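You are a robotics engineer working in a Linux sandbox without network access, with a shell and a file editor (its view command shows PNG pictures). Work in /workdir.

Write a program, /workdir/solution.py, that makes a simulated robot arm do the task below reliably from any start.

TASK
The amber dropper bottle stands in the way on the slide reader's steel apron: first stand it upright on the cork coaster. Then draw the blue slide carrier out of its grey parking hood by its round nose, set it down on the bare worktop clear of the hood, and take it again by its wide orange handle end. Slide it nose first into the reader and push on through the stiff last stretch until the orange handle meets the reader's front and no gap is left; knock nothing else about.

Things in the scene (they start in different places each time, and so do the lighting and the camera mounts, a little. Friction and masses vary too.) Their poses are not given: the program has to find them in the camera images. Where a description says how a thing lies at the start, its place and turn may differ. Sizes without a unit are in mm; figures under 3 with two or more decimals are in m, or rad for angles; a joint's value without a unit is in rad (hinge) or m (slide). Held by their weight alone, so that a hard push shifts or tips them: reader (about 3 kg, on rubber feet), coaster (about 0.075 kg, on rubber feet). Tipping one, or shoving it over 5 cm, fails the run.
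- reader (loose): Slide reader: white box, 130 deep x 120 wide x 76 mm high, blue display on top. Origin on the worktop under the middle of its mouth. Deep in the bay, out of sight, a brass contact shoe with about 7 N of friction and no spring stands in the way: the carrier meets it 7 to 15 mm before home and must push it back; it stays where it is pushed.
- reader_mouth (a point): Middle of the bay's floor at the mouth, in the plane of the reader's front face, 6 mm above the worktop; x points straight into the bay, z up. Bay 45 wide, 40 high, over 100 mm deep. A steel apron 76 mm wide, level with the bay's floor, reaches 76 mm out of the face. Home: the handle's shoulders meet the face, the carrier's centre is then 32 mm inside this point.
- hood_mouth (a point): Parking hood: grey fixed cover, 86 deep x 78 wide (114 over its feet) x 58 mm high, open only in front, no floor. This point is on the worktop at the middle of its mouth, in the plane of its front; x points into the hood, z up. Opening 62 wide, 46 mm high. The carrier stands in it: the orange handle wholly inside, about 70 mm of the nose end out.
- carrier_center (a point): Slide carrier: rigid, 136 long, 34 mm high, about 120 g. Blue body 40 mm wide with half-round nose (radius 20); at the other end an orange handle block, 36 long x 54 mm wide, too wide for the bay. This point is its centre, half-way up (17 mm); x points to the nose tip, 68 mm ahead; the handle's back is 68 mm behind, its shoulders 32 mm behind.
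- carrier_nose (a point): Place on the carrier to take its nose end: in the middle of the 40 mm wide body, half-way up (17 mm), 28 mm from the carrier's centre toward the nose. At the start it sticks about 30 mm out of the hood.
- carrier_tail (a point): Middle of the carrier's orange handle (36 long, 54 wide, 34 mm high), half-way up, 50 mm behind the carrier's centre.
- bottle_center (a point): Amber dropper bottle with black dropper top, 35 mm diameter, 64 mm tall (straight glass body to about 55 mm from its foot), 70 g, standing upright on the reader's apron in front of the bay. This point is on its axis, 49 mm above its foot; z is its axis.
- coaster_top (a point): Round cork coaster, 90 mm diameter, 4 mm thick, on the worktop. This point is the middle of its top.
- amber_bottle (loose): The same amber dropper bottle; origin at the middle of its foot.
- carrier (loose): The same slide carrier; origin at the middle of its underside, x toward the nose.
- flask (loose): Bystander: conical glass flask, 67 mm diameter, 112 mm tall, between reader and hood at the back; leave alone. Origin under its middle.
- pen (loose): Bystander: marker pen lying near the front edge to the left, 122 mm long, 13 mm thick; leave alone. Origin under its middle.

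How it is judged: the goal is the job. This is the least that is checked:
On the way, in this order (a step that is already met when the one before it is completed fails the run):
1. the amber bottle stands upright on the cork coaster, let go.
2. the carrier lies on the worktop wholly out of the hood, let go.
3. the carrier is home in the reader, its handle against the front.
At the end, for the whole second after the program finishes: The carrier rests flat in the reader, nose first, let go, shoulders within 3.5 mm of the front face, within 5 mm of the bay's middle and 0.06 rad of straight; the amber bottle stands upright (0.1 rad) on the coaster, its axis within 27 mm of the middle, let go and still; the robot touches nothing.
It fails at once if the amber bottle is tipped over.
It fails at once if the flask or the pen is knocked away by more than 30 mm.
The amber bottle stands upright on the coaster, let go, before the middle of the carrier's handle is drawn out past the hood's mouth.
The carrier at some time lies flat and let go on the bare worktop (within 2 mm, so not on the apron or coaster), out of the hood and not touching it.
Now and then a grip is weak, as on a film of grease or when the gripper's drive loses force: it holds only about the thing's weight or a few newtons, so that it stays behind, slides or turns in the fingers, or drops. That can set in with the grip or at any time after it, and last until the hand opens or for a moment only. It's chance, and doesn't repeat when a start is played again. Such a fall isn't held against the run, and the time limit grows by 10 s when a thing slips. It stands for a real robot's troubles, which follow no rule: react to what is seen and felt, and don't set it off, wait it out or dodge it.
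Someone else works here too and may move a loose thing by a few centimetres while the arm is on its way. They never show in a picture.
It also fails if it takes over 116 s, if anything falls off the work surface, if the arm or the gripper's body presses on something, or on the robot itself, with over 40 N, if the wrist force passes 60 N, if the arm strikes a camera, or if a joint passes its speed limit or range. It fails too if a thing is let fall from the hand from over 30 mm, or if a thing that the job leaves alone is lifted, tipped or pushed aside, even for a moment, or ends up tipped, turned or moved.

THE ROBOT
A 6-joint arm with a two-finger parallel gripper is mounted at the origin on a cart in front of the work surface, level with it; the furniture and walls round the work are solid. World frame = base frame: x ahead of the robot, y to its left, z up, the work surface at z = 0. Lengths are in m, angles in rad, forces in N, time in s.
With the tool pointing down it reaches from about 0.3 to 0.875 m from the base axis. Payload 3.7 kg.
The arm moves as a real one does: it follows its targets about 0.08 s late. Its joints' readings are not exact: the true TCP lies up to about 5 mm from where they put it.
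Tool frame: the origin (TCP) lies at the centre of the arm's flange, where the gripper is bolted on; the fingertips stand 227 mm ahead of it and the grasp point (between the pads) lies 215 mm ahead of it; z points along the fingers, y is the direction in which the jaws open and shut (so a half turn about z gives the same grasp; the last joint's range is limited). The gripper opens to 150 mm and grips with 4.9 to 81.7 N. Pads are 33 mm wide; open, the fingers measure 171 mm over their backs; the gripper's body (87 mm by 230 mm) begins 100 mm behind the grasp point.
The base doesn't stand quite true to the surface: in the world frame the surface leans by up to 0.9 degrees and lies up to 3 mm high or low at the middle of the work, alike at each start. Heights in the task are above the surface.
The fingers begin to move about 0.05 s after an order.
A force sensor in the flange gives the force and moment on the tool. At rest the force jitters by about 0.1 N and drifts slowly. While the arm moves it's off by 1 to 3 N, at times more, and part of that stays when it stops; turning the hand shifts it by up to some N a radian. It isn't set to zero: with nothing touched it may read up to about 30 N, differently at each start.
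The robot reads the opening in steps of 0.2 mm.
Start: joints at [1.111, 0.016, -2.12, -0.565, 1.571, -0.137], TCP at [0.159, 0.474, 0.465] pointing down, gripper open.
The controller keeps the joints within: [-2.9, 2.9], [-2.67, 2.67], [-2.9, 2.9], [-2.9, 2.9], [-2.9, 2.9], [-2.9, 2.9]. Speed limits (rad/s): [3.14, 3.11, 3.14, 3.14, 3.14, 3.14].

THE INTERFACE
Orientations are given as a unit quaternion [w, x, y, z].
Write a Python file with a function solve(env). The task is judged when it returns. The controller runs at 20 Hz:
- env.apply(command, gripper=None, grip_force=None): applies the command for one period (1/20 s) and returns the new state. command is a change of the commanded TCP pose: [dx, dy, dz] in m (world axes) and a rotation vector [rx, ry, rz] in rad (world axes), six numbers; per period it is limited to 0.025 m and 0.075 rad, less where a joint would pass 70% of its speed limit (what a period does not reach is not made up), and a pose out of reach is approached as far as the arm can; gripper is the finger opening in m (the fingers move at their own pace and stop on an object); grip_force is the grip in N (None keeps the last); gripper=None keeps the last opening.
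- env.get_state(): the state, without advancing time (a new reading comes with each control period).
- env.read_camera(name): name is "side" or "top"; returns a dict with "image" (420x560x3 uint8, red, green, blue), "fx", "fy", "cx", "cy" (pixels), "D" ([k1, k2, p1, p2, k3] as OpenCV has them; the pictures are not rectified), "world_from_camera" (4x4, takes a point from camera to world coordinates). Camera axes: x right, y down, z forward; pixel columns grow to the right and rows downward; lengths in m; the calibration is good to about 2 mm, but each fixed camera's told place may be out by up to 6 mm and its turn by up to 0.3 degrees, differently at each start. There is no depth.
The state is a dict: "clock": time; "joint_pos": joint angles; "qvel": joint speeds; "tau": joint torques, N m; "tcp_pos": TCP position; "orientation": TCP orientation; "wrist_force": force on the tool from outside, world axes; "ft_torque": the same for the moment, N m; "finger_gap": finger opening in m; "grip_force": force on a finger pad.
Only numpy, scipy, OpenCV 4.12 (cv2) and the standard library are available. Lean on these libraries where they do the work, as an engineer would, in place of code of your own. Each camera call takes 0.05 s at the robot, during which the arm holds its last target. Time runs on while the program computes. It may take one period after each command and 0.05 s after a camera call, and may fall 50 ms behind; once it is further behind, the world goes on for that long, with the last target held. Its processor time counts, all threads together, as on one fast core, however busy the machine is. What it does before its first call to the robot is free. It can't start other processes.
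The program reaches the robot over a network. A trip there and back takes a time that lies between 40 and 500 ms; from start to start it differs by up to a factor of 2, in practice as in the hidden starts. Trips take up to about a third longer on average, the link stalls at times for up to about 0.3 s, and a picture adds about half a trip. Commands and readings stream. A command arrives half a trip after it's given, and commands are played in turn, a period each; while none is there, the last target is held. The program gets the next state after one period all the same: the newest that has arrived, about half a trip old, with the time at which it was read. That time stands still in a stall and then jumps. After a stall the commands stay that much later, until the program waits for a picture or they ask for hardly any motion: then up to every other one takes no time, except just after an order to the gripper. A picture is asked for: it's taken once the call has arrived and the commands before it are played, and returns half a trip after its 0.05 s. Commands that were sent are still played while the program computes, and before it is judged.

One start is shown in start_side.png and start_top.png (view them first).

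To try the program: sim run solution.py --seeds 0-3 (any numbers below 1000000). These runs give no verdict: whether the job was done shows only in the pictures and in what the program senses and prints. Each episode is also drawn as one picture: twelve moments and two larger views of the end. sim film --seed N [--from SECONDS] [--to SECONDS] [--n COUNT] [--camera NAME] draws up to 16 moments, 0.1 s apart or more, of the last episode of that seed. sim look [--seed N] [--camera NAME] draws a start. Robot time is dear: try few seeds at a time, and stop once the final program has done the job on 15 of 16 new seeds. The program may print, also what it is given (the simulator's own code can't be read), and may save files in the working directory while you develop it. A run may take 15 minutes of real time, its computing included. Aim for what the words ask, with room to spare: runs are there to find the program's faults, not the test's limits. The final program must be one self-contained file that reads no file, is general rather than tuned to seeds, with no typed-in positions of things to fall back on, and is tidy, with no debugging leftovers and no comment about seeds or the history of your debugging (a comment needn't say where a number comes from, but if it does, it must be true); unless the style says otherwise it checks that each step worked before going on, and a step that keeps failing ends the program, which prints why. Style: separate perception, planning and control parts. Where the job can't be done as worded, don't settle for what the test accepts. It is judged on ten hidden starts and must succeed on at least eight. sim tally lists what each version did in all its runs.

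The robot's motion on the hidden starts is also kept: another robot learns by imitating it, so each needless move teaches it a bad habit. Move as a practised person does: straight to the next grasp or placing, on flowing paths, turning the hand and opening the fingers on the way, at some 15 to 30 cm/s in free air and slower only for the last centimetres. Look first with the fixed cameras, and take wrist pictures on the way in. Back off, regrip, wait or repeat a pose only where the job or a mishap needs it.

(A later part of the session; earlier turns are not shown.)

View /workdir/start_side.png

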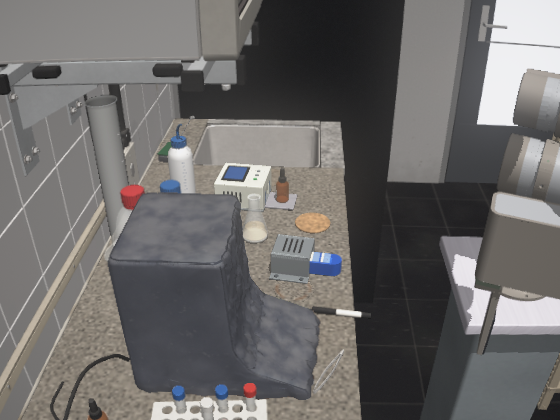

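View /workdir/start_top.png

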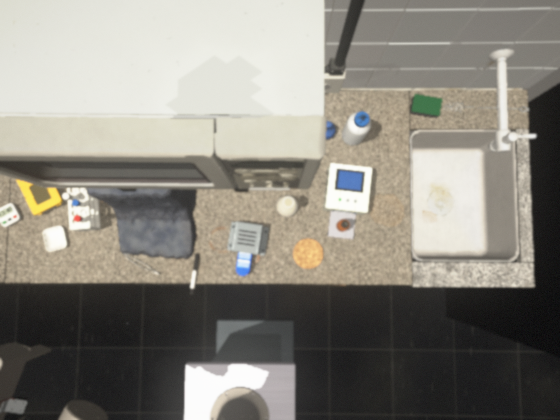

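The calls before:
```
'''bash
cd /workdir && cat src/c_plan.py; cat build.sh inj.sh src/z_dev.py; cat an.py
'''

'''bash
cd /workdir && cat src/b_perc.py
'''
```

```text

# ======================================================================================
# Planning
# ======================================================================================

# Where and how a thing is taken: the grasp point in its own frame, its width there, the
# opening of the fingers on the way in, and the grip.
Grasp = namedtuple("Grasp", "thing ahead up width opening force")
BOTTLE_GRASP = Grasp("bottle", 0.0, 0.036, 0.035, 0.066, 15.0)
NOSE_GRASP = Grasp("carrier", 0.031, 0.021, 0.040, 0.076, 22.0)
HANDLE_GRASP = Grasp("carrier", -0.056, 0.021, 0.054, 0.076, 22.0)

CLEARANCE = 0.012       # kept above whatever is passed over
CARRY_HEIGHT = 0.014    # of a carried thing above the bare worktop
TURN_COST = 0.10        # metres of travel that a radian of turning is worth
ENTRY_GAP = 0.016       # between the carrier's nose and the reader before it slides in
ENTRY_LIFT = 0.003      # of the carrier above the bay's floor while it slides in

# Fixed furniture at the back left: the tall part of the covered analyser, which the gripper's
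# body must pass, and the wall shelf, which limits how high the hand may go beneath it.
ANALYSER, ANALYSER_HEIGHT = rectangle(0.585, 0.850, 0.110) + [0.0, 0.255], 0.30
SHELF_FRONT, SHELF_END, SHELF_HEADROOM = 0.535, -0.13, 0.115


BODY_PROBES = np.vstack([prism(spaced(rectangle(-0.028, 0.028, 0.115), 0.04), PALM),
                         prism(rectangle(-0.075, -0.075, 0.015)[1:3], PALM),        # its side bracket
                         prism(rectangle(-0.028, 0.028, 0.115), TCP_TO_GRASP)])


def hand_probes(gap, lean=0.0):
    """Points on the fingertips and round the gripper's body, in the hand's level frame."""
    fingers = [[x, side * (gap / 2 + y), -FINGERTIP] for side in (-1, 1)
               for x in (-PAD_HALF_WIDTH, PAD_HALF_WIDTH) for y in (0.0, FINGER_THICKNESS)]
    return np.vstack([fingers, BODY_PROBES]) @ rotation(0.0, lean).T


def spread(poses, probes):
    """The xy of each probe for each (x, y, z, yaw) pose."""
    c, s = np.cos(poses[..., 3:4]), np.sin(poses[..., 3:4])
    return (poses[..., 0:1] + c * probes[..., 0] - s * probes[..., 1],
            poses[..., 1:2] + s * probes[..., 0] + c * probes[..., 1])


def wrist_allows(poses):
    return np.abs(arm_azimuth(poses[..., :2]) - poses[..., 3]) < WRIST_RANGE


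def hand_options(pose):
    """The hand poses that differ from this one by half turns and that the wrist allows."""
    options = pose[:4] + np.outer(np.arange(-3, 4), [0, 0, 0, np.pi])
    return options[wrist_allows(options)]


def grasp_pose(thing, grasp, near_yaw):
    """The hand pose for a grasp, with the yaw nearest to the given one."""
    options = hand_options(np.r_[to_worktop(thing, [grasp.ahead, 0.0, grasp.up]), thing[3]])
    return options[np.abs(options[:, 3] - near_yaw).argmin()]


def carrier_in_reader(reader, depth):
    """The carrier's pose with its tip that deep in the bay."""
    return shifted(reader, depth - CARRIER_TIP, up=APRON_TOP + ENTRY_LIFT - reader[2])[:4]


HOME_DEPTH = CARRIER_TIP - CARRIER_SHOULDER


class Terrain:
    """Height map of everything to be avoided, widened by a safety margin."""

    CELL = 0.003
    ORIGIN = np.array([0.05, -0.70])
    SIZE = (280, 460)

    def __init__(self, scene, without=None, caution=1.0):
        self.caution = caution
        self.front_edge, clutter, flask = scene.surroundings()
        self.height = np.zeros(self.SIZE, np.float32)
        self.tippable = np.zeros(self.SIZE, np.float32)
        if caution > 0:             # clutter may be a mere shadow
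            mask = np.zeros(self.SIZE, np.uint8)
            mask[self.cells(*clutter.T)] = 1
            self.add(mask, FLASK_HEIGHT, 0.018)
        self.add(self.footprint(ANALYSER), ANALYSER_HEIGHT, 0.012)
        for name in scene.known:
            if name not in ("hand", without):
                for corners in scene.bodies([name]):
                    self.add(self.footprint(corners), corners[:, 2].max(), 0.018 if name == "bottle" else 0.009,
                             tippable=name == "bottle")
        if flask is not None:
            self.add(self.footprint(circle(0.0335) + flask), 0.070, 0.018, tippable=True)
            self.add(self.footprint(circle(0.018) + flask), FLASK_HEIGHT, 0.018, tippable=True)

    def cells(self, x, y):
        return tuple(np.clip((v - origin) / self.CELL + 0.5, 0, size - 1).astype(np.intp)
                     for v, origin, size in zip((x, y), self.ORIGIN, self.SIZE))

    def footprint(self, corners):
        mask = np.zeros(self.SIZE, np.uint8)
        fill_hull(mask, ((corners[:, :2] - self.ORIGIN) / self.CELL)[:, ::-1])
        return mask

    def add(self, mask, height, margin, tippable=False):
        size = 2 * round(self.caution * margin / self.CELL) + 1
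        mask = cv2.dilate(mask, cv2.getStructuringElement(cv2.MORPH_ELLIPSE, (size, size)))
        np.maximum(self.height, mask * np.float32(height), out=self.height)
        if tippable:
            np.maximum(self.tippable, mask, out=self.tippable)

    def least_height(self, poses, probes):
        """The hand height at which all the probes clear what is below them."""
        below = self.height[self.cells(*spread(poses, probes))]
        return (below - probes[..., 2]).max(-1)

    def has_room(self, poses, gap, lean=0.0):
        return self.least_height(poses, hand_probes(gap, lean)) + 0.002 < poses[..., 2]


def upper_hull(along, heights):
    """The taut line over the heights, evaluated at each sample."""
    hull = []
    for point in zip(along, heights):
        while len(hull) > 1 and ((hull[-1][0] - hull[-2][0]) * (point[1] - hull[-2][1])
                                 >= (hull[-1][1] - hull[-2][1]) * (point[0] - hull[-2][0])):
            hull.pop()
        hull.append(point)
    return np.interp(along, *zip(*hull))


def plan_route(terrain, start, goal, gap, load=None, leans=(0.0, 0.0)):
    """A smooth way from start to goal over the terrain, as (hand poses, cost).

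    The way bends and times its turn so as to stay short and low. `load` holds points on
    the underside of a carried thing, in the hand's frame; the way then keeps it, where it
    can, from hanging over the floor or over things it could tip. `leans` are the hand's
    at start and goal, and the poses returned have the lean as a fifth entry.
    """
    s = np.linspace(0, 1, 36)[:, None]
    chord = goal[:2] - start[:2]
    bends = np.array([[0.0, 0.0]] + [size * heading(angle) for size in (0.03, 0.06, 0.10)
                                     for angle in np.arange(0, 6.2, np.pi / 4)])
    timings = np.clip([s, 2 * s - 1, 4 * s - 3, 2 * s, 3 * s - 1], 0, 1)[..., 0]
    if abs(goal[3] - start[3]) < 0.3:
        timings = timings[:1]
    ways = np.zeros((len(bends), len(timings), len(s), 4))
    ways[..., :2] = (start[:2] + s * chord + 4 * s * (1 - s) * bends[:, None])[:, None]
    ways[..., 3] = start[3] + (goal[3] - start[3]) * timings
    ways = ways.reshape(-1, len(s), 4)

    lean = np.interp(s, [0.1, 0.7], leans)
    probes = np.array([np.vstack([hand_probes(gap, angle), *([] if load is None else [load])]) for angle in lean[:, 0]])
    lowest = CARRY_HEIGHT - probes[..., 2].min()
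    needed = ndimage.maximum_filter1d(terrain.least_height(ways, probes), 3, axis=1) + CLEARANCE
    needed = np.maximum(needed, lowest)
    needed[:, 0] = np.maximum(needed[:, 0], start[2])
    needed[:, -1] = np.maximum(needed[:, -1], goal[2])

    moves = np.diff(ways, axis=1)
    steps = np.hypot(np.linalg.norm(moves[..., :2], axis=-1), 1.5 * TURN_COST * moves[..., 3]) + 1e-6
    cost = steps.sum(1) + 2 * needed.max(1) - start[2] - goal[2]
    cost += 10 * (~wrist_allows(ways)[:, 1:-1]).any(1)
    reach = np.linalg.norm(ways[..., :2], axis=-1)
    cost += 20 * np.maximum(min(0.34, reach[0, 0], reach[0, -1]) - reach.min(1), 0)
    cost += 20 * np.maximum(ways[..., 0].max(1) - max(0.60, start[0], goal[0]), 0)
    under_shelf = (ways[..., 0] > SHELF_FRONT) & (ways[..., 1] > SHELF_END)
    cost += 10 * (under_shelf.any(1) & (needed.max(1) > SHELF_HEADROOM))
    if load is not None:
        x, y = spread(ways, load)
        over_floor = x.mean(-1) < terrain.front_edge + 0.008
        over_tippable = terrain.tippable[terrain.cells(x, y)].max(-1)
        cost += (steps * (3 * over_floor + 4 * over_tippable)[:, 1:]).sum(1) + 3 * (needed.max(1) - lowest)
    best = cost.argmin()
    way = ways[best]
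    way[:, 2] = upper_hull(np.r_[0, np.cumsum(steps[best])], needed[best])
    return np.vstack([np.r_[start, leans[0]], np.c_[way, lean], np.r_[goal, leans[1]]]), cost[best]


def plan_lean(terrain, pose, gap):
    """The grasp pose and the least lean about the jaws' axis that give the hand room there."""
    away = -np.sign(np.cos(pose[3]))
    for angle in np.arange(0.0, 0.71, 0.05):
        raised = shifted(pose, up=FINGERTIP * (np.cos(angle) - 1) + PAD_HALF_WIDTH * np.sin(angle))
        corners = spread(raised, hand_probes(gap, away * angle))
        if terrain.height[terrain.cells(*corners)].max() < ANALYSER_HEIGHT - 0.01:
            break
    return raised, away * angle


def plan_bottle_pose(terrain, foot, wanted_yaw):
    """The hand pose round a bottle standing there: near the wanted yaw, with room for the hand."""
    turns = np.arange(-30, 31) * 0.05
    poses = np.r_[foot, wanted_yaw] + np.outer(turns, [0, 0, 0, 1]) + [0, 0, BOTTLE_GRASP.up, 0]
    cramped = ~terrain.has_room(poses, BOTTLE_GRASP.opening)
    return poses[(np.abs(turns) + 10 * cramped).argmin()]


def plan_footing(scene, bottle):
    """The nearest pose in which the bottle stands wholly on one level, well onto the worktop."""
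    offsets = grid((-0.05, 0.051), (-0.05, 0.051), 0.005).reshape(-1, 2)
    feet = bottle[:2] + offsets[:, None] + circle(0.021, 12)
    levels = scene.support(at_height(feet.reshape(-1, 2), 0.0)).reshape(len(offsets), -1)
    unsafe = (np.ptp(levels, axis=1) > 0) | (feet[..., 0].min(1) < scene.surroundings().front_edge)
    step_up = levels[:, 0] > bottle[2]
    return bottle + np.r_[offsets[(np.linalg.norm(offsets, axis=1) + 0.03 * step_up + unsafe).argmin()], 0, 0, 0]


def plan_rest(terrain, hand, lean, carrier, entry, onward=1.0):
    """The hand pose for laying the held carrier on bare worktop, ready to be taken again.

    Chosen for the cheapest way there and, weighted by `onward`, from there to the `entry` pose.
    """
    places = grid((terrain.front_edge + 0.03, 0.60), (-0.45, 0.13), 0.012).reshape(-1, 2)
    turns = np.arange(-12, 13) * np.pi / 12
    rests = np.c_[np.repeat(places, len(turns), axis=0), np.zeros(len(places) * len(turns)),
                  np.tile(carrier[3] + turns, len(places))]

    def hand_at(ahead):
        return np.c_[rests[:, :2] + ahead * heading(rests[:, 3]).T,
                     rests[:, 2] + HANDLE_GRASP.up, rests[:, 3] + hand[3] - carrier[3]]

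    lever = to_local(np.r_[carrier[:4], 0.0], hand[:3])[0]
    rests = rests[spread(rests, CARRIER_OUTLINE)[0].min(-1) > terrain.front_edge + 0.004]
    rests = rests[terrain.least_height(rests, UNDERSIDES["carrier"]) <= 0]
    for share in (0.0, 0.5, 1.0):       # the open hand passes along it to the handle
        passing = hand_at(lever + share * (HANDLE_GRASP.ahead - lever)) + [0, 0, abs(lean) * PAD_HALF_WIDTH, 0]
        rests = rests[terrain.has_room(passing, HANDLE_GRASP.opening, lean * (1 - share))]
    rests = rests[wrist_allows(hand_at(lever))]
    if not len(rests):
        raise Failure("there is no free worktop to lay the carrier on")

    puts, takes = hand_at(lever), hand_at(HANDLE_GRASP.ahead)
    retakes, entries, turning = plan_handovers(takes, rests[:, 3], entry)
    rough = (np.linalg.norm(puts[:, :2] - hand[:2], axis=1) + TURN_COST * np.abs(puts[:, 3] - hand[3])
             + onward * (np.linalg.norm(entries[:, :2] - takes[:, :2], axis=1) + TURN_COST * turning))
    halo = prism(spaced(rectangle(-0.080, 0.080, 0.045)), 0.0)
    cramped = 0.3 * (terrain.height[terrain.cells(*spread(rests, halo))] > 0).mean(-1)
    rough += cramped
    best, best_cost = None, np.inf
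    for _ in range(10):
        k = rough.argmin()
        if not np.isfinite(rough[k]):
            break
        level = np.r_[rests[k], 0.0]
        cost = cramped[k] + onward * 1.5 * TURN_COST * abs(retakes[k, 3] - takes[k, 3])
        underside = to_worktop(level, UNDERSIDES["carrier"])
        cost += plan_route(terrain, hand, puts[k], NOSE_GRASP.width, to_local(puts[k], underside), (lean, lean))[1]
        cost += onward * plan_route(terrain, retakes[k], entries[k], HANDLE_GRASP.width, to_local(retakes[k], underside))[1]
        if cost < best_cost:
            best, best_cost = puts[k], cost
        alike = (np.linalg.norm(rests[:, :2] - rests[k, :2], axis=1) < 0.05) & (np.abs(rests[:, 3] - rests[k, 3]) < 0.6)
        rough[alike] = np.inf
    return best


def plan_handovers(takes, carrier_yaws, entry):
    """How best to take the handle and bring the carrier to the entry pose.

    `takes` are hand poses at the handle with the hand's present yaw; the wrist's range
    may call for a half turn first. Returns the hand poses at the handle and at the entry,
    and the total turn.
    """
    at_entry = shifted(entry, HANDLE_GRASP.ahead, up=HANDLE_GRASP.up)
    at_home = shifted(at_entry, ENTRY_GAP + HOME_DEPTH)
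    best = np.full(len(takes), np.inf)
    retakes, entries = takes.copy(), np.tile(at_entry, (len(takes), 1))
    for final in hand_options(at_home)[:, 3]:
        for flip in (0.0, -np.pi, np.pi):
            option = takes + [0, 0, 0, flip]
            aligned = np.cos(final - option[:, 3] - (entry[3] - carrier_yaws)) > 0
            turning = abs(flip) + np.abs(final - option[:, 3])
            better = aligned & wrist_allows(option) & wrist_allows(np.r_[at_entry[:3], final]) & (turning < best)
            best[better], retakes[better], entries[better, 3] = turning[better], option[better], final
    return retakes, entries, best

cd /workdir; cat src/[a-e]_*.py > solution.py; cat solution.py src/z_dev.py > dev.py
cd /workdir; (cat solution.py; echo "RULES=$1"; cat src/y_inj.py src/z_dev.py) > inj.py

import pickle as _pk, traceback as _tb
_D={'f':None,'n':0}
def _w(kind,x):
    _pk.dump((kind,x),_D['f']);_D['f'].flush()
def _wrap(cls,name,post=None):
    f=getattr(cls,name)
    def g(self,*a,**k):
        arm=self if cls is Arm else self.arm
        t0=arm.state['clock'];i0=_D['n'];r=None
        try:
            r=f(self,*a,**k);return r
        finally:
            _w('ev',(name,t0,arm.state['clock'],i0,_D['n'],arm.pose.copy(),r if name=='slide' else None))
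            if post: post(self)
    setattr(cls,name,g)
_st=Arm.step
def _step(self,pose=None):
    _st(self,pose);_D['n']+=1;_w('steps',(self.pose.copy(),self.opening,self.state,self.force(),self.measured_point()))
Arm.step=_step
_sh=Scene.show
def _show(self,shots,hand,gap):
    if _D['f'] is None:
        k='%08d'%(abs(shots['top']['world_from_camera'][0,3])*1e8);print('log',k);_D['f']=open(f'/workdir/data/r{k}.pkl','wb')
    _w('looks',dict(shots=shots,hand=hand.copy(),gap=gap,pre=(self.state.copy(),self.covariance.copy())));_sh(self,shots,hand,gap)
Scene.show=_show
def _post(job):
    s=job.scene
    _w('post',dict(post=s.state.copy(),t=job.arm.state['clock'],held=job.grasp and job.grasp.thing,exp=job.held_pose() if job.grasp else None))
    _w('env',(tuple(s.mapped),s.hood_when_mapped))
_wrap(Job,'look',_post)
for n in('follow','take','touch_down','slide','release'):_wrap(Arm,n)
_solve=solve
def solve(env):
    try:_solve(env)
    except Exception:print(_tb.format_exc()[-900:])
import sys,pickle,numpy as np,cv2
from solution import *
np.set_printoptions(precision=1,suppress=True,linewidth=220)
def load(k):
    L={'steps':[],'looks':[],'ev':[]};f=open(f'/workdir/data/r{k}.pkl','rb')
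    while True:
        try: kind,x=pickle.load(f)
        except Exception: return L
        if kind=='post': L['looks'][-1].update(x)
        elif kind=='env': L['env']=x
        else: L[kind].append(x)
def scene_at(L,i,post=True):
    sc=Scene();sc.known=list(Scene.THINGS);sc.mapped,sc.hood_when_mapped=L['env']
    sc.show(L['looks'][0]['shots'],np.r_[L['looks'][0]['hand'],0][:5],.15)
    l=L['looks'][i];sc.state,sc.covariance=[a.copy() for a in l['pre']];sc.show(l['shots'],np.r_[l['hand'],0][:5],l['gap'])
    if post and 'post' in l:
        sc.state=l['post'].copy()
        for p in sc.pictures:p.correct(sc[p.name])
    return sc
def pics(L,idx,k=2.4):
    out=[]
    for i in idx:
        sc=scene_at(L,i);l=L['looks'][i]
        for p in sc.pictures:
            o=np.array([195,95]) if p.name=='side' else np.array([205,135])
            im=cv2.resize(l['shots'][p.name]['image'][o[1]:o[1]+205,o[0]:o[0]+205],None,fx=k,fy=k,interpolation=cv2.INTER_CUBIC)
            for c in sc.bodies(sc.known):
                cv2.polylines(im,[cv2.convexHull((((p.project(c)-o+.5)*k-.5)*16).astype(np.int32))],True,(255,0,255),1,cv2.LINE_AA,4)
            cv2.putText(im,'%d t=%.1f'%(i,l.get('t',0)),(5,20),0,.7,(255,255,0),2);out.append(im)
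    while len(out)%4: out.append(out[0]*0)
    cv2.imwrite('v.png',np.vstack([np.hstack(out[i:i+4]) for i in range(0,len(out),4)])[...,::-1])
def events(L):
    S=L['steps']
    for n,t0,t1,i0,i1,p,r in L['ev']:
        F=np.array([s[3] for s in S[i0:i1]]) if i1>i0 else np.zeros((1,3))
        print('%-10s %5.2f-%5.2f [%d:%d]'%(n,t0,t1,i0,i1),p*[1e3,1e3,1e3,100],'Fmax',F[np.abs(F).argmax(0),[0,1,2]],'gap %.1f grip %.1f'%(S[i1-1][2]['finger_gap']*1e3,S[i1-1][2]['grip_force']),r or '')
def looks(L):
    sc=Scene()
    for i,l in enumerate(L['looks']):
        if 'post' not in l: continue
        d=l['post']-l['pre'][0];s=f"{i} t={l['t']:.1f} {len(l['shots'])}"
        for n in('reader','coaster','bottle','carrier'):
            if n==l['held']:
                e=l['exp'];p=l['post'][sc.slot[n]];s+=f" {n}(held) {np.r_[to_local(e,p[:3]),p[3:]-e[3:]]*1e3}"
            else: s+=f" {n} {d[sc.slot[n]][[0,1,3] if n in('reader','carrier') else [0,1]]*1e3}"
        print(s,'hand',(l['post'][sc.slot['hand']][:4]-l['hand'][:4])*1e3)
    sc.state=l['post'];print('final shoulders',to_local(sc['reader'],to_worktop(sc['carrier'],[-.032,0,.017]))*1e3,wrap(sc['carrier'][3]-sc['reader'][3])*1e3,'bottle',(sc['bottle']-sc['coaster'])[:2]*1e3)
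def steps(L,a,b,n=1):
    for i in range(a,b,n):
        p,o,s,F,m=L['steps'][i];print(i,'%.2f'%s['clock'],p*[1e3,1e3,1e3,100],(m-p[:3])*1e3,F,s['ft_torque']*100,'%.1f %.1f %.1f'%(o*1e3,s['finger_gap']*1e3,s['grip_force']))
if __name__=='__main__':
    L=load(sys.argv[1]);events(L);looks(L);pics(L,[int(a) for a in sys.argv[2:]] or range(1,len(L['looks'])))
```

```text

# ======================================================================================
# Perception
# ======================================================================================

# A part is a convex set of corners that stands out in one colour channel; a solid one
# also hides what lies behind it.
Part = namedtuple("Part", "corners channel solid")

MODELS = {
    "reader": [
        Part(prism(rectangle(0.0, 0.130, 0.060), 0.002, 0.076), "grey", True),
        Part(prism(rectangle(-0.076, 0.0, 0.038), 0.003, APRON_TOP), "grey", False),
        Part(prism(rectangle(0.0, 0.130, 0.060), 0.076), "light", False),
        Part(prism(rectangle(0.0585, 0.1105, 0.0345), 0.079), "blue", False),
    ],
    "hood": [
        Part(prism(rectangle(0.0, 0.086, 0.039), 0.0, 0.058), "grey", True),
        Part(prism(rectangle(0.0, 0.086, 0.057), 0.0, 0.004), "grey", False),
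    ],
    "coaster": [Part(prism(circle(0.045, 32), 0.0, COASTER_TOP), "warm", False)],
    "bottle": [
        Part(np.vstack([prism(circle(0.0175), 0.001, 0.053), prism(circle(0.010), 0.060)]), "amber", True),
        Part(np.vstack([prism(circle(0.009), 0.061, 0.072), prism(circle(0.004), 0.091)]), "dark", True),
    ],
    "carrier": [
        Part(prism(nosed(CARRIER_SHOULDER), 0.0, 0.034), "blue", True),
        Part(prism(rectangle(-CARRIER_TIP, CARRIER_SHOULDER, 0.027), 0.0, 0.034), "orange", True),
    ],
    "flask": [Part(prism(circle(0.026), 0.025), "pale", False)],
    "hand": [
        Part(prism(rectangle(-0.027, 0.027, 0.115), 0.214), "light", False),
        Part(prism(rectangle(-0.027, 0.027, 0.115), 0.214), "grey", False),
    ],
}

# For each channel: the values between which a pixel comes to count as that colour, and
# the least step per pixel that counts as an edge.
CHANNELS = {
    "blue": (0.25, 0.50, 0.07),
    "grey": (0.04, 0.14, 0.025),
    "warm": (0.08, 0.25, 0.04),
    "orange": (0.45, 0.80, 0.08),
    "amber": (0.05, 0.20, 0.035),
    "light": (0.03, 0.20, 0.05),
    "pale": (0.06, 0.16, 0.05),
    "dark": (0.20, 0.45, 0.08),
}

# What may hide a thing, or be mistaken for it.
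SCREENED_BY = {"reader": [], "coaster": ["hood", "bottle", "carrier"], "bottle": ["carrier"],
               "carrier": ["hood", "reader", "bottle"]}

SEEN = 0.15     # least match score for a thing to count as seen

Box = namedtuple("Box", "pose low high")
Surroundings = namedtuple("Surroundings", "front_edge clutter flask")   # no flask: it is out of sight at the back


def box_around(pose, corners):
    return Box(pose, corners.min(0), corners.max(0))


def robot_boxes(hand, gap):
    """Gripper, wrist and forearm as boxes, for telling what they hide."""
    wrist = to_worktop(hand, [0.0, 0.0, 0.272])
    azimuth = arm_azimuth(wrist[:2])
    forearm = np.r_[wrist, azimuth, hand[4] * np.cos(hand[3] - azimuth)]
    finger = prism(rectangle(-PAD_HALF_WIDTH, PAD_HALF_WIDTH, FINGER_THICKNESS / 2), -FINGERTIP, PALM)
    return [box_around(hand, prism(rectangle(-0.028, 0.028, 0.115), 0.09, 0.205)),
            box_around(hand, prism(rectangle(-0.075, 0.0, 0.016), 0.10, 0.15)),
            box_around(hand, prism(rectangle(-0.035, 0.035, 0.035), 0.21, 0.35)),
            box_around(forearm, prism(rectangle(-0.35, 0.0, 0.035), -0.038, 0.038)),
            *(box_around(hand, finger + [0, side * (gap + FINGER_THICKNESS) / 2, 0]) for side in (-1, 1))]


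def hidden_by(box, eye, points, margin):
    """Which points' lines of sight cross the box, grown by the margin."""
    origin = to_local(box.pose, eye)
    rays = to_local(box.pose, points) - origin + 1e-12
    a, b = (box.low - margin - origin) / rays, (box.high + margin - origin) / rays
    return np.minimum(a, b).max(1) < np.minimum(np.maximum(a, b).min(1), 1.0)


def box_corners(box):
    unit = np.array(list(np.ndindex(2, 2, 2)))
    return to_worktop(box.pose, box.low + unit * (box.high - box.low))


def fill_hull(image, pixels, value=1):
    cv2.fillConvexPoly(image, cv2.convexHull(np.round(pixels * 16).astype(np.int32)), value, shift=4)


def sample(image, pixels, border=0):
    pixels = pixels.astype(np.float32)
    return cv2.remap(image, pixels[..., 0], pixels[..., 1], cv2.INTER_LINEAR, borderValue=border)


def grid(x_range, y_range, step):
    xs, ys = np.arange(*x_range, step), np.arange(*y_range, step)
    return np.stack(np.meshgrid(xs, ys, indexing="ij"), -1)


def at_height(xy, z):
    return np.concatenate([xy, np.full((*xy.shape[:-1], 1), z)], -1)


class Picture:
    """One camera image, as colour channels measured against the worktop's own colour."""

    def __init__(self, name, shot, worktop_colour=None):
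        self.name = name
        self.focal = np.array([shot["fx"], shot["fy"]])
        self.centre = np.array([shot["cx"], shot["cy"]])
        self.radial = np.asarray(shot["D"])[[0, 1, 4]]
        self.tangential = np.asarray(shot["D"])[[2, 3]]
        self.told_pose = WORKTOP_FROM_WORLD @ shot["world_from_camera"]
        self.correct(np.zeros(6))
        colour = cv2.log(shot["image"].astype(np.float32) + 8)
        self.shape = colour.shape[:2]
        if worktop_colour is None:
            patch = sample(colour, self.project(at_height(grid((0.40, 0.56), (-0.45, 0.10), 0.005), 0.0)))
            worktop_colour = np.median(patch.reshape(-1, 3), axis=0)
        self.worktop_colour = worktop_colour
        red, green, blue = (c - w for c, w in zip(cv2.split(colour), worktop_colour))
        cool, light = blue - red, (red + green + blue) / 3
        self.channels = {"blue": np.minimum(cool, 0.6), "grey": np.clip(cool, -0.05, 0.25), "warm": -cool,
                         "orange": -cool, "amber": red - green, "light": light, "pale": light + cool, "dark": -light}

    def correct(self, error):
        """Apply a correction (shift, rotation vector) to the told camera pose."""
        self.eye = self.told_pose[:3, 3] + error[:3]
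        self.axes = cv2.Rodrigues(error[3:6])[0] @ self.told_pose[:3, :3]

    def project(self, points):
        ray = (points - self.eye) @ self.axes
        xy = ray[..., :2] / ray[..., 2:]
        r2 = (xy * xy).sum(-1, keepdims=True)
        k1, k2, k3 = self.radial
        p = self.tangential[::-1]
        xy = xy * (1 + r2 * (k1 + r2 * (k2 + r2 * k3)) + 2 * (xy @ p)[..., None]) + r2 * p
        return xy * self.focal + self.centre

    def cover(self, corner_sets, grow):
        """Mask of the pixels covered by convex bodies."""
        mask = np.zeros(self.shape, np.uint8)
        for corners in corner_sets:
            fill_hull(mask, self.project(corners))
        return cv2.dilate(mask, None, iterations=grow)

    def votes(self, channel, pixels, unknown):
        """1 where a pixel has the colour, -0.5 where it has not, 0 where that is unknown."""
        low, high, _ = CHANNELS[channel]
        votes = 1.5 * np.clip((sample(self.channels[channel], pixels) - low) / (high - low), 0, 1) - 0.5
        return votes * (sample(unknown, pixels, border=1) == 0)

    def match(self, parts, poses, places, unknown):
        """How well colour blobs shaped like the parts fit: 1 at best, 0 if wholly hidden.

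        Each pose is tried shifted by each of the xy offsets in `places`.
        """
        anchor = np.mean([to_worktop(poses[0], part.corners).mean(0) for part in parts], axis=0)
        origin = self.project(anchor)
        spots = self.project(anchor + at_height(places, 0.0))
        outlines = [[self.project(to_worktop(pose, part.corners)) - origin for part in parts] for pose in poses]
        reach = int(max(np.abs(outline).max() for pose in outlines for outline in pose)) + 5
        corner = np.floor(spots.reshape(-1, 2).min(0))
        size = np.ptp(spots.reshape(-1, 2), axis=0) + 2 * reach + 3
        window = np.stack(np.meshgrid(np.arange(size[0]), np.arange(size[1])), -1) + corner - reach
        votes = {part.channel: self.votes(part.channel, window, unknown) for part in parts}
        scores = []
        for pose, pose_outlines in zip(poses, outlines):
            labels = np.zeros((2 * reach + 1,) * 2, np.uint8)
            depths = [part.solid * np.linalg.norm(to_worktop(pose, part.corners.mean(0)) - self.eye) for part in parts]
            for k in np.argsort(-np.array(depths), kind="stable"):      # far to near, then the patches
                fill_hull(labels, pose_outlines[k] + reach, list(votes).index(parts[k].channel) + 1)
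            rim = ((cv2.dilate(labels, None, iterations=3) > 0) & (labels == 0)).astype(np.float32)
            total = 0.0
            for label, vote in enumerate(votes.values(), 1):
                inside = (labels == label).astype(np.float32)
                total += cv2.matchTemplate(vote, inside, cv2.TM_CCORR)
                total -= cv2.matchTemplate(np.maximum(vote, 0), rim, cv2.TM_CCORR) * float(0.6 * inside.sum() / rim.sum())
            scores.append(sample(total / np.count_nonzero(labels), spots - corner))
        return np.array(scores)

    def outline(self, corners):
        """Points along the silhouette of a convex body, with their outward image normals."""
        pixels = self.project(corners)
        hull = cv2.convexHull(pixels.astype(np.float32), returnPoints=False).ravel()
        loop = np.r_[hull, hull[0]]
        sides = np.diff(pixels[loop], axis=0)
        lengths = np.linalg.norm(sides, axis=1)
        ends = np.r_[0, np.cumsum(lengths)]
        along = np.arange(0.5, ends[-1], 2.0)
        side = np.searchsorted(ends, along) - 1
        points = np.column_stack([np.interp(along, ends, corners[loop, axis]) for axis in range(3)])
        return points, sides[side, ::-1] * [1, -1] / lengths[side, None]

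    def find_edges(self, points, normals, channel, reach):
        """Distance in pixels along each normal to where the channel falls most steeply."""
        steps = np.arange(-reach - 1.0, reach + 1.01, 0.5)
        lines = self.project(points)[:, None] + steps[:, None] * normals[:, None]
        profile = sample(self.channels[channel], lines)
        fall = -ndimage.gaussian_filter1d(profile, 1.3, axis=1, order=1, mode="nearest") * 2
        rows, peak = np.arange(len(points)), fall[:, 2:-2].argmax(1) + 2
        before, top, after = (fall[rows, peak + k] for k in (-1, 0, 1))
        found = (top > CHANNELS[channel][2]) & (top >= before) & (top >= after)
        return steps[peak] + 0.25 * (after - before) / np.maximum(2 * top - before - after, 1e-6), found


class Scene:
    """Joint estimate of the things' poses and of both cameras' mounting errors.

    An iterated Kalman filter fits the models' silhouettes to edges in the pictures. The
    hand is one of the models, so the cameras become calibrated to the arm as it works.
    """

    CAMERAS = ("side", "top")
    THINGS = ("hand", "reader", "hood", "coaster", "bottle", "carrier")
    EDGE_SIGMA = 1.2        # pixels; generous, as neighbouring edge points err together

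    def __init__(self):
        sizes = [6 + len(CHANNELS)] * len(self.CAMERAS) + [5] * len(self.THINGS)
        ends = np.cumsum(sizes)
        self.slot = {name: slice(end - size, end)
                     for name, size, end in zip(self.CAMERAS + self.THINGS, sizes, ends)}
        self.state = np.zeros(ends[-1])
        self.covariance = np.eye(ends[-1])
        for name in self.CAMERAS:       # shift, turn, and the pixels by which each colour bleeds
            sigma = [0.004] * 3 + [0.003] * 3 + [0.4] * len(CHANNELS)
            self.covariance[self.slot[name], self.slot[name]] = np.diag(np.square(sigma))
        self.known = []
        self.colours = {}
        self.pictures = []
        self.robot = []
        self.mapped = self.hood_when_mapped = None

    def __getitem__(self, name):
        return self.state[self.slot[name]].copy()

    def place(self, name, pose, sigma=(0.01, 0.01, 0.001, 0.1, 0.002)):
        """Restart a thing's estimate; sigma is along its own axes."""
        slot = self.slot[name]
        axes = np.eye(5)
        axes[:3, :3] = rotation(pose[3])
        self.state[slot] = np.r_[pose, 0.0][:5]
        self.covariance[slot, :] = self.covariance[:, slot] = 0
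        self.covariance[slot, slot] = axes @ np.diag(np.square(sigma)) @ axes.T
        if name not in self.known:
            self.known.append(name)

    def bodies(self, names, solid_only=False):
        return [to_worktop(self[name], part.corners) for name in names for part in MODELS[name]
                if part.solid or not solid_only]

    def show(self, shots, hand, gap):
        """Take in new pictures, made with the hand at the given pose."""
        self.pictures = [Picture(name, shot, self.colours.get(name)) for name, shot in shots.items()]
        for picture in self.pictures:
            self.colours[picture.name] = picture.worktop_colour
            picture.correct(self[picture.name])
        self.robot = robot_boxes(hand, gap)
        self.place("hand", hand, (0.001, 0.001, 0.002, 0.004, 0.003))
        drift = np.zeros(len(self.state))       # the arm's own error changes as it moves
        for name in self.CAMERAS:
            drift[self.slot[name]][:3] = 0.0007
        self.covariance += np.diag(drift ** 2)

    def match(self, parts, poses, places, behind=(), pictures=None):
        """Scores of Picture.match, summed over the pictures."""
        screens = [box_corners(box) for box in self.robot] + self.bodies(behind, solid_only=True)
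        return sum(picture.match(parts, poses, places, picture.cover(screens, 1))
                   for picture in pictures or self.pictures)

    def search(self, parts, poses, places, behind=(), pictures=None):
        """The best fitting pose and its score."""
        scores = self.match(parts, poses, places, behind, pictures)
        which, i, j = np.unravel_index(scores.argmax(), scores.shape)
        return poses[which] + np.r_[places[i, j], 0, 0, 0], scores.max()

    def refine(self, names, reaches=(4, 3, 2, 2)):
        """Fit the named things and the cameras to the edges in the current pictures."""
        prior, information = self.state.copy(), np.linalg.inv(self.covariance)
        for reach in reaches:
            rows, offsets = zip(*(self.edges(picture, name, reach) for picture in self.pictures for name in names))
            rows, offsets = np.vstack(rows), np.concatenate(offsets)
            step = np.zeros_like(prior)
            for scale in (reach, reach / 2, reach / 4):
                weights = 1 / (1 + ((offsets - rows @ step) / scale) ** 2) ** 2 / self.EDGE_SIGMA ** 2
                normal = information + rows.T @ (rows * weights[:, None])
                step = np.linalg.solve(normal, rows.T @ (weights * offsets) + information @ (prior - self.state))
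            self.state += step
            for picture in self.pictures:
                picture.correct(self[picture.name])
        self.covariance = np.linalg.inv(normal)

    def edges(self, picture, name, reach):
        """One thing's edge offsets in one picture, and their derivatives by the state."""
        pose, parts = self[name], MODELS[name]
        outlines = [picture.outline(to_worktop(pose, part.corners)) for part in parts]
        owner = np.concatenate([np.full(len(points), k) for k, (points, _) in enumerate(outlines)])
        points, normals = (np.vstack(column) for column in zip(*outlines))
        offsets, usable = (np.concatenate(column) for column in zip(*(
            picture.find_edges(*outline, part.channel, reach) for outline, part in zip(outlines, parts))))
        for box in self.robot:
            usable &= ~hidden_by(box, picture.eye, points, 0.004)
        for other in self.known:
            for k, part in enumerate(MODELS[other]):
                if part.solid:
                    own = other == name
                    hidden = hidden_by(box_around(self[other], part.corners), picture.eye, points,
                                       -0.001 if own else 0.003)
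                    usable &= ~hidden | (own & (owner == k))
        points, normals = points[usable], normals[usable]
        nudged = picture.project(points[:, None] + 1e-4 * np.eye(3)) - picture.project(points)[:, None]
        slope = np.einsum("nij,nj->ni", nudged, normals) / 1e-4
        turn = np.cross(points - pose[:3], slope)
        bleed = np.array([[part.channel == channel for channel in CHANNELS] for part in parts])[owner[usable]]
        rows = np.zeros((len(points), len(self.state)))
        rows[:, self.slot[name]] = np.c_[slope, turn[:, 2], turn @ rotation(pose[3])[:, 1]]
        rows[:, self.slot[picture.name]] = np.c_[-slope, -np.cross(points - picture.eye, slope), bleed]
        return rows, offsets[usable] - bleed @ self[picture.name][6:]

    def support(self, points):
        """Height of what a thing would stand on at each point: apron and bay, coaster or worktop."""
        x, y, _ = to_local(self["reader"], points).T
        on_apron = (x > -0.076) & (x < 0.130) & (np.abs(y) < 0.038)
        on_coaster = np.linalg.norm(points[:, :2] - self["coaster"][:2], axis=1) < 0.045
        return np.maximum(APRON_TOP * on_apron, COASTER_TOP * on_coaster)

    def settled(self, name, pose):
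        """The pose with the height and pitch that the thing has when it rests there."""
        pose = np.r_[pose[:2], 0.0, pose[3], 0.0]
        if name in UNDERSIDES:
            pose[2] = self.support(pose[None, :3])[0]
        if name == "carrier" and pose[2] == 0:
            below = self.support(to_worktop(pose, UNDERSIDES[name]))
            if below.any():         # propped up at one end
                ahead = UNDERSIDES[name][below > 0, 0]
                slope = below.max() / (CARRIER_TIP + np.abs(ahead).min())
                pose[2], pose[4] = slope * CARRIER_TIP, -np.sign(ahead.mean()) * slope
        return pose

    def discount_cork(self):
        """Cork is nearly as red as amber glass: let it count neither for nor against the bottle."""
        low, high, _ = CHANNELS["amber"]
        for picture in self.pictures:
            amber = picture.channels["amber"]
            amber[(picture.cover(self.bodies(["coaster"]), 2) > 0) & (amber > low) & (amber < 0.26)] = (2 * low + high) / 3

    def track(self, name, radius=0.06):
        """Check that a loose thing is where it was, and find it again if it is not."""
        pose, parts, behind = self[name], MODELS[name], SCREENED_BY[name]
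        places = grid((-radius, radius), (-radius, radius), 0.002)
        scores = self.match(parts, [pose], places, behind)[0]
        stayed = scores[np.linalg.norm(places, axis=-1) < 0.006].max()
        if scores.max() > max(stayed + 0.04, SEEN):
            turns = np.arange(-0.4, 0.41, 0.1) if name in ("reader", "carrier") else [0.0]
            moved, _ = self.search(parts, [pose + [0, 0, 0, turn, 0] for turn in turns], places, behind)
            self.place(name, self.settled(name, moved))

    def find_near(self, name, near, radius=0.20):
        """Find bottle or carrier somewhere near a point."""
        yaws = np.arange(-np.pi, np.pi, 0.15) if name == "carrier" else [0.0]
        pose, score = self.search(MODELS[name], [np.r_[near, APRON_TOP / 2, yaw, 0.0] for yaw in yaws],
                                  grid((-radius, radius), (-radius, radius), 0.003), SCREENED_BY[name])
        if DEBUG: print(name,'%.2f'%score,end=' ')
        if score < SEEN:
            raise Failure(f"cannot find the {name}")
        self.place(name, self.settled(name, pose))

    def find_in_hand(self, name, expected, hand):
        """Find a held thing, which may have slid or swung between the fingers."""
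        if name == "bottle":
            poses = [shifted(expected, up=-drop) for drop in np.arange(0.0, 0.016, 0.003)]
            places, sigma = np.zeros((1, 1, 2)), (0.003, 0.0007, 0.003, 0.01, 0.05)
        else:
            lever = to_local(expected, hand[:3])
            poses = [np.r_[hand[:3] - rotation(expected[3], pitch) @ lever, expected[3], pitch]
                     for pitch in -np.sign(lever[0]) * np.r_[0:0.4:0.05, 0.4:1.5:0.12]]
            places = np.arange(-0.03, 0.031, 0.002)[:, None, None] * heading(expected[3])
            sigma = (0.004, 0.0007, 0.002, 0.008, 0.04)
        scores = self.match(MODELS[name], poses, places, ["hood"])
        which, i, j = np.unravel_index(scores.argmax(), scores.shape)
        slipped = scores.max() > scores[0, len(places) // 2, 0] + 0.03
        self.place(name, poses[which] + np.r_[places[i, j], 0, 0, 0] if slipped else expected, sigma)

    def survey(self):
        """Find everything in the first pair of pictures."""
        top = [picture for picture in self.pictures if picture.name == "top"]
        middle = np.mean(WORK_AREA, axis=1)
        everywhere = grid(*WORK_AREA, 0.003) - middle

        def find(name, parts, yaws, behind=()):
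            pose, score = self.search(parts, [np.r_[middle, 0.0, yaw, 0.0] for yaw in yaws], everywhere, behind, top)
            if DEBUG: print(name,'%.2f'%score,end=' ')
            if score < SEEN:
                raise Failure(f"cannot find the {name}")
            return pose

        facing_robot = np.arange(-0.9, 0.91, 0.1)
        self.place("reader", find("reader", MODELS["reader"], facing_robot))
        self.place("coaster", find("coaster", MODELS["coaster"], [0.0]))
        nose = Part(prism(nosed(0.0) * [-1, 1], 0.0, 0.034), "blue", True)
        self.place("hood", find("carrier in its hood", [MODELS["hood"][1], nose], facing_robot, ["reader"]))
        self.place("carrier", shifted(self["hood"], CARRIER_TIP - NOSE_OUT_OF_HOOD) + [0, 0, 0, np.pi, 0])
        self.refine(["reader", "coaster", "hood", "carrier"], (7, 5, 3))
        self.discount_cork()
        self.find_near("bottle", shifted(self["reader"], -0.04)[:2], 0.06)
        self.refine(self.THINGS[1:], (3, 2))
        self.map_surroundings(top[0], middle)

    def map_surroundings(self, top, middle):
        """Find the worktop's front edge, the flask, and whatever else is not bare worktop."""
        explained = top.cover(self.bodies(self.THINGS[1:]), 3)
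        between = grid((0.48, 0.72), (self["reader"][1] - 0.02, self["hood"][1] + 0.04), 0.003)
        scores = top.match(MODELS["flask"], [np.r_[middle, 0, 0, 0]], between - middle, explained)[0]
        if DEBUG: print('flask %.2f'%scores.max(),end=' ')
        flask = between[np.unravel_index(scores.argmax(), scores.shape)]
        places = grid(*WORK_AREA, 0.002)
        pixels = top.project(at_height(places, 0.0))
        light, cool = (sample(cv2.blur(top.channels[c], (2, 2)), pixels + 0.5) for c in ("light", "blue"))
        edge = np.median(places[(light > -0.5).argmax(0), 0, 0])
        odd = (cool > 0.08) | (light < -1.0) | ((light < -0.5) & (cool > 0.04)) | (light + cool > 0.17)
        odd &= (places[..., 0] > edge + 0.006) | (light > 0.1)
        odd &= sample(explained, pixels) == 0
        self.mapped = Surroundings(edge, places[ndimage.binary_opening(odd, np.ones((3, 3)))],
                                   flask if scores.max() > SEEN else None)
        self.hood_when_mapped = self["hood"][:2]

    def surroundings(self):
        """The map, shifted by what the cameras' calibration has changed since; the hood is fixed."""
        edge, clutter, flask = self.mapped
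        shift = self["hood"][:2] - self.hood_when_mapped
        return Surroundings(edge + shift[0], clutter + shift, None if flask is None else flask + shift)
```

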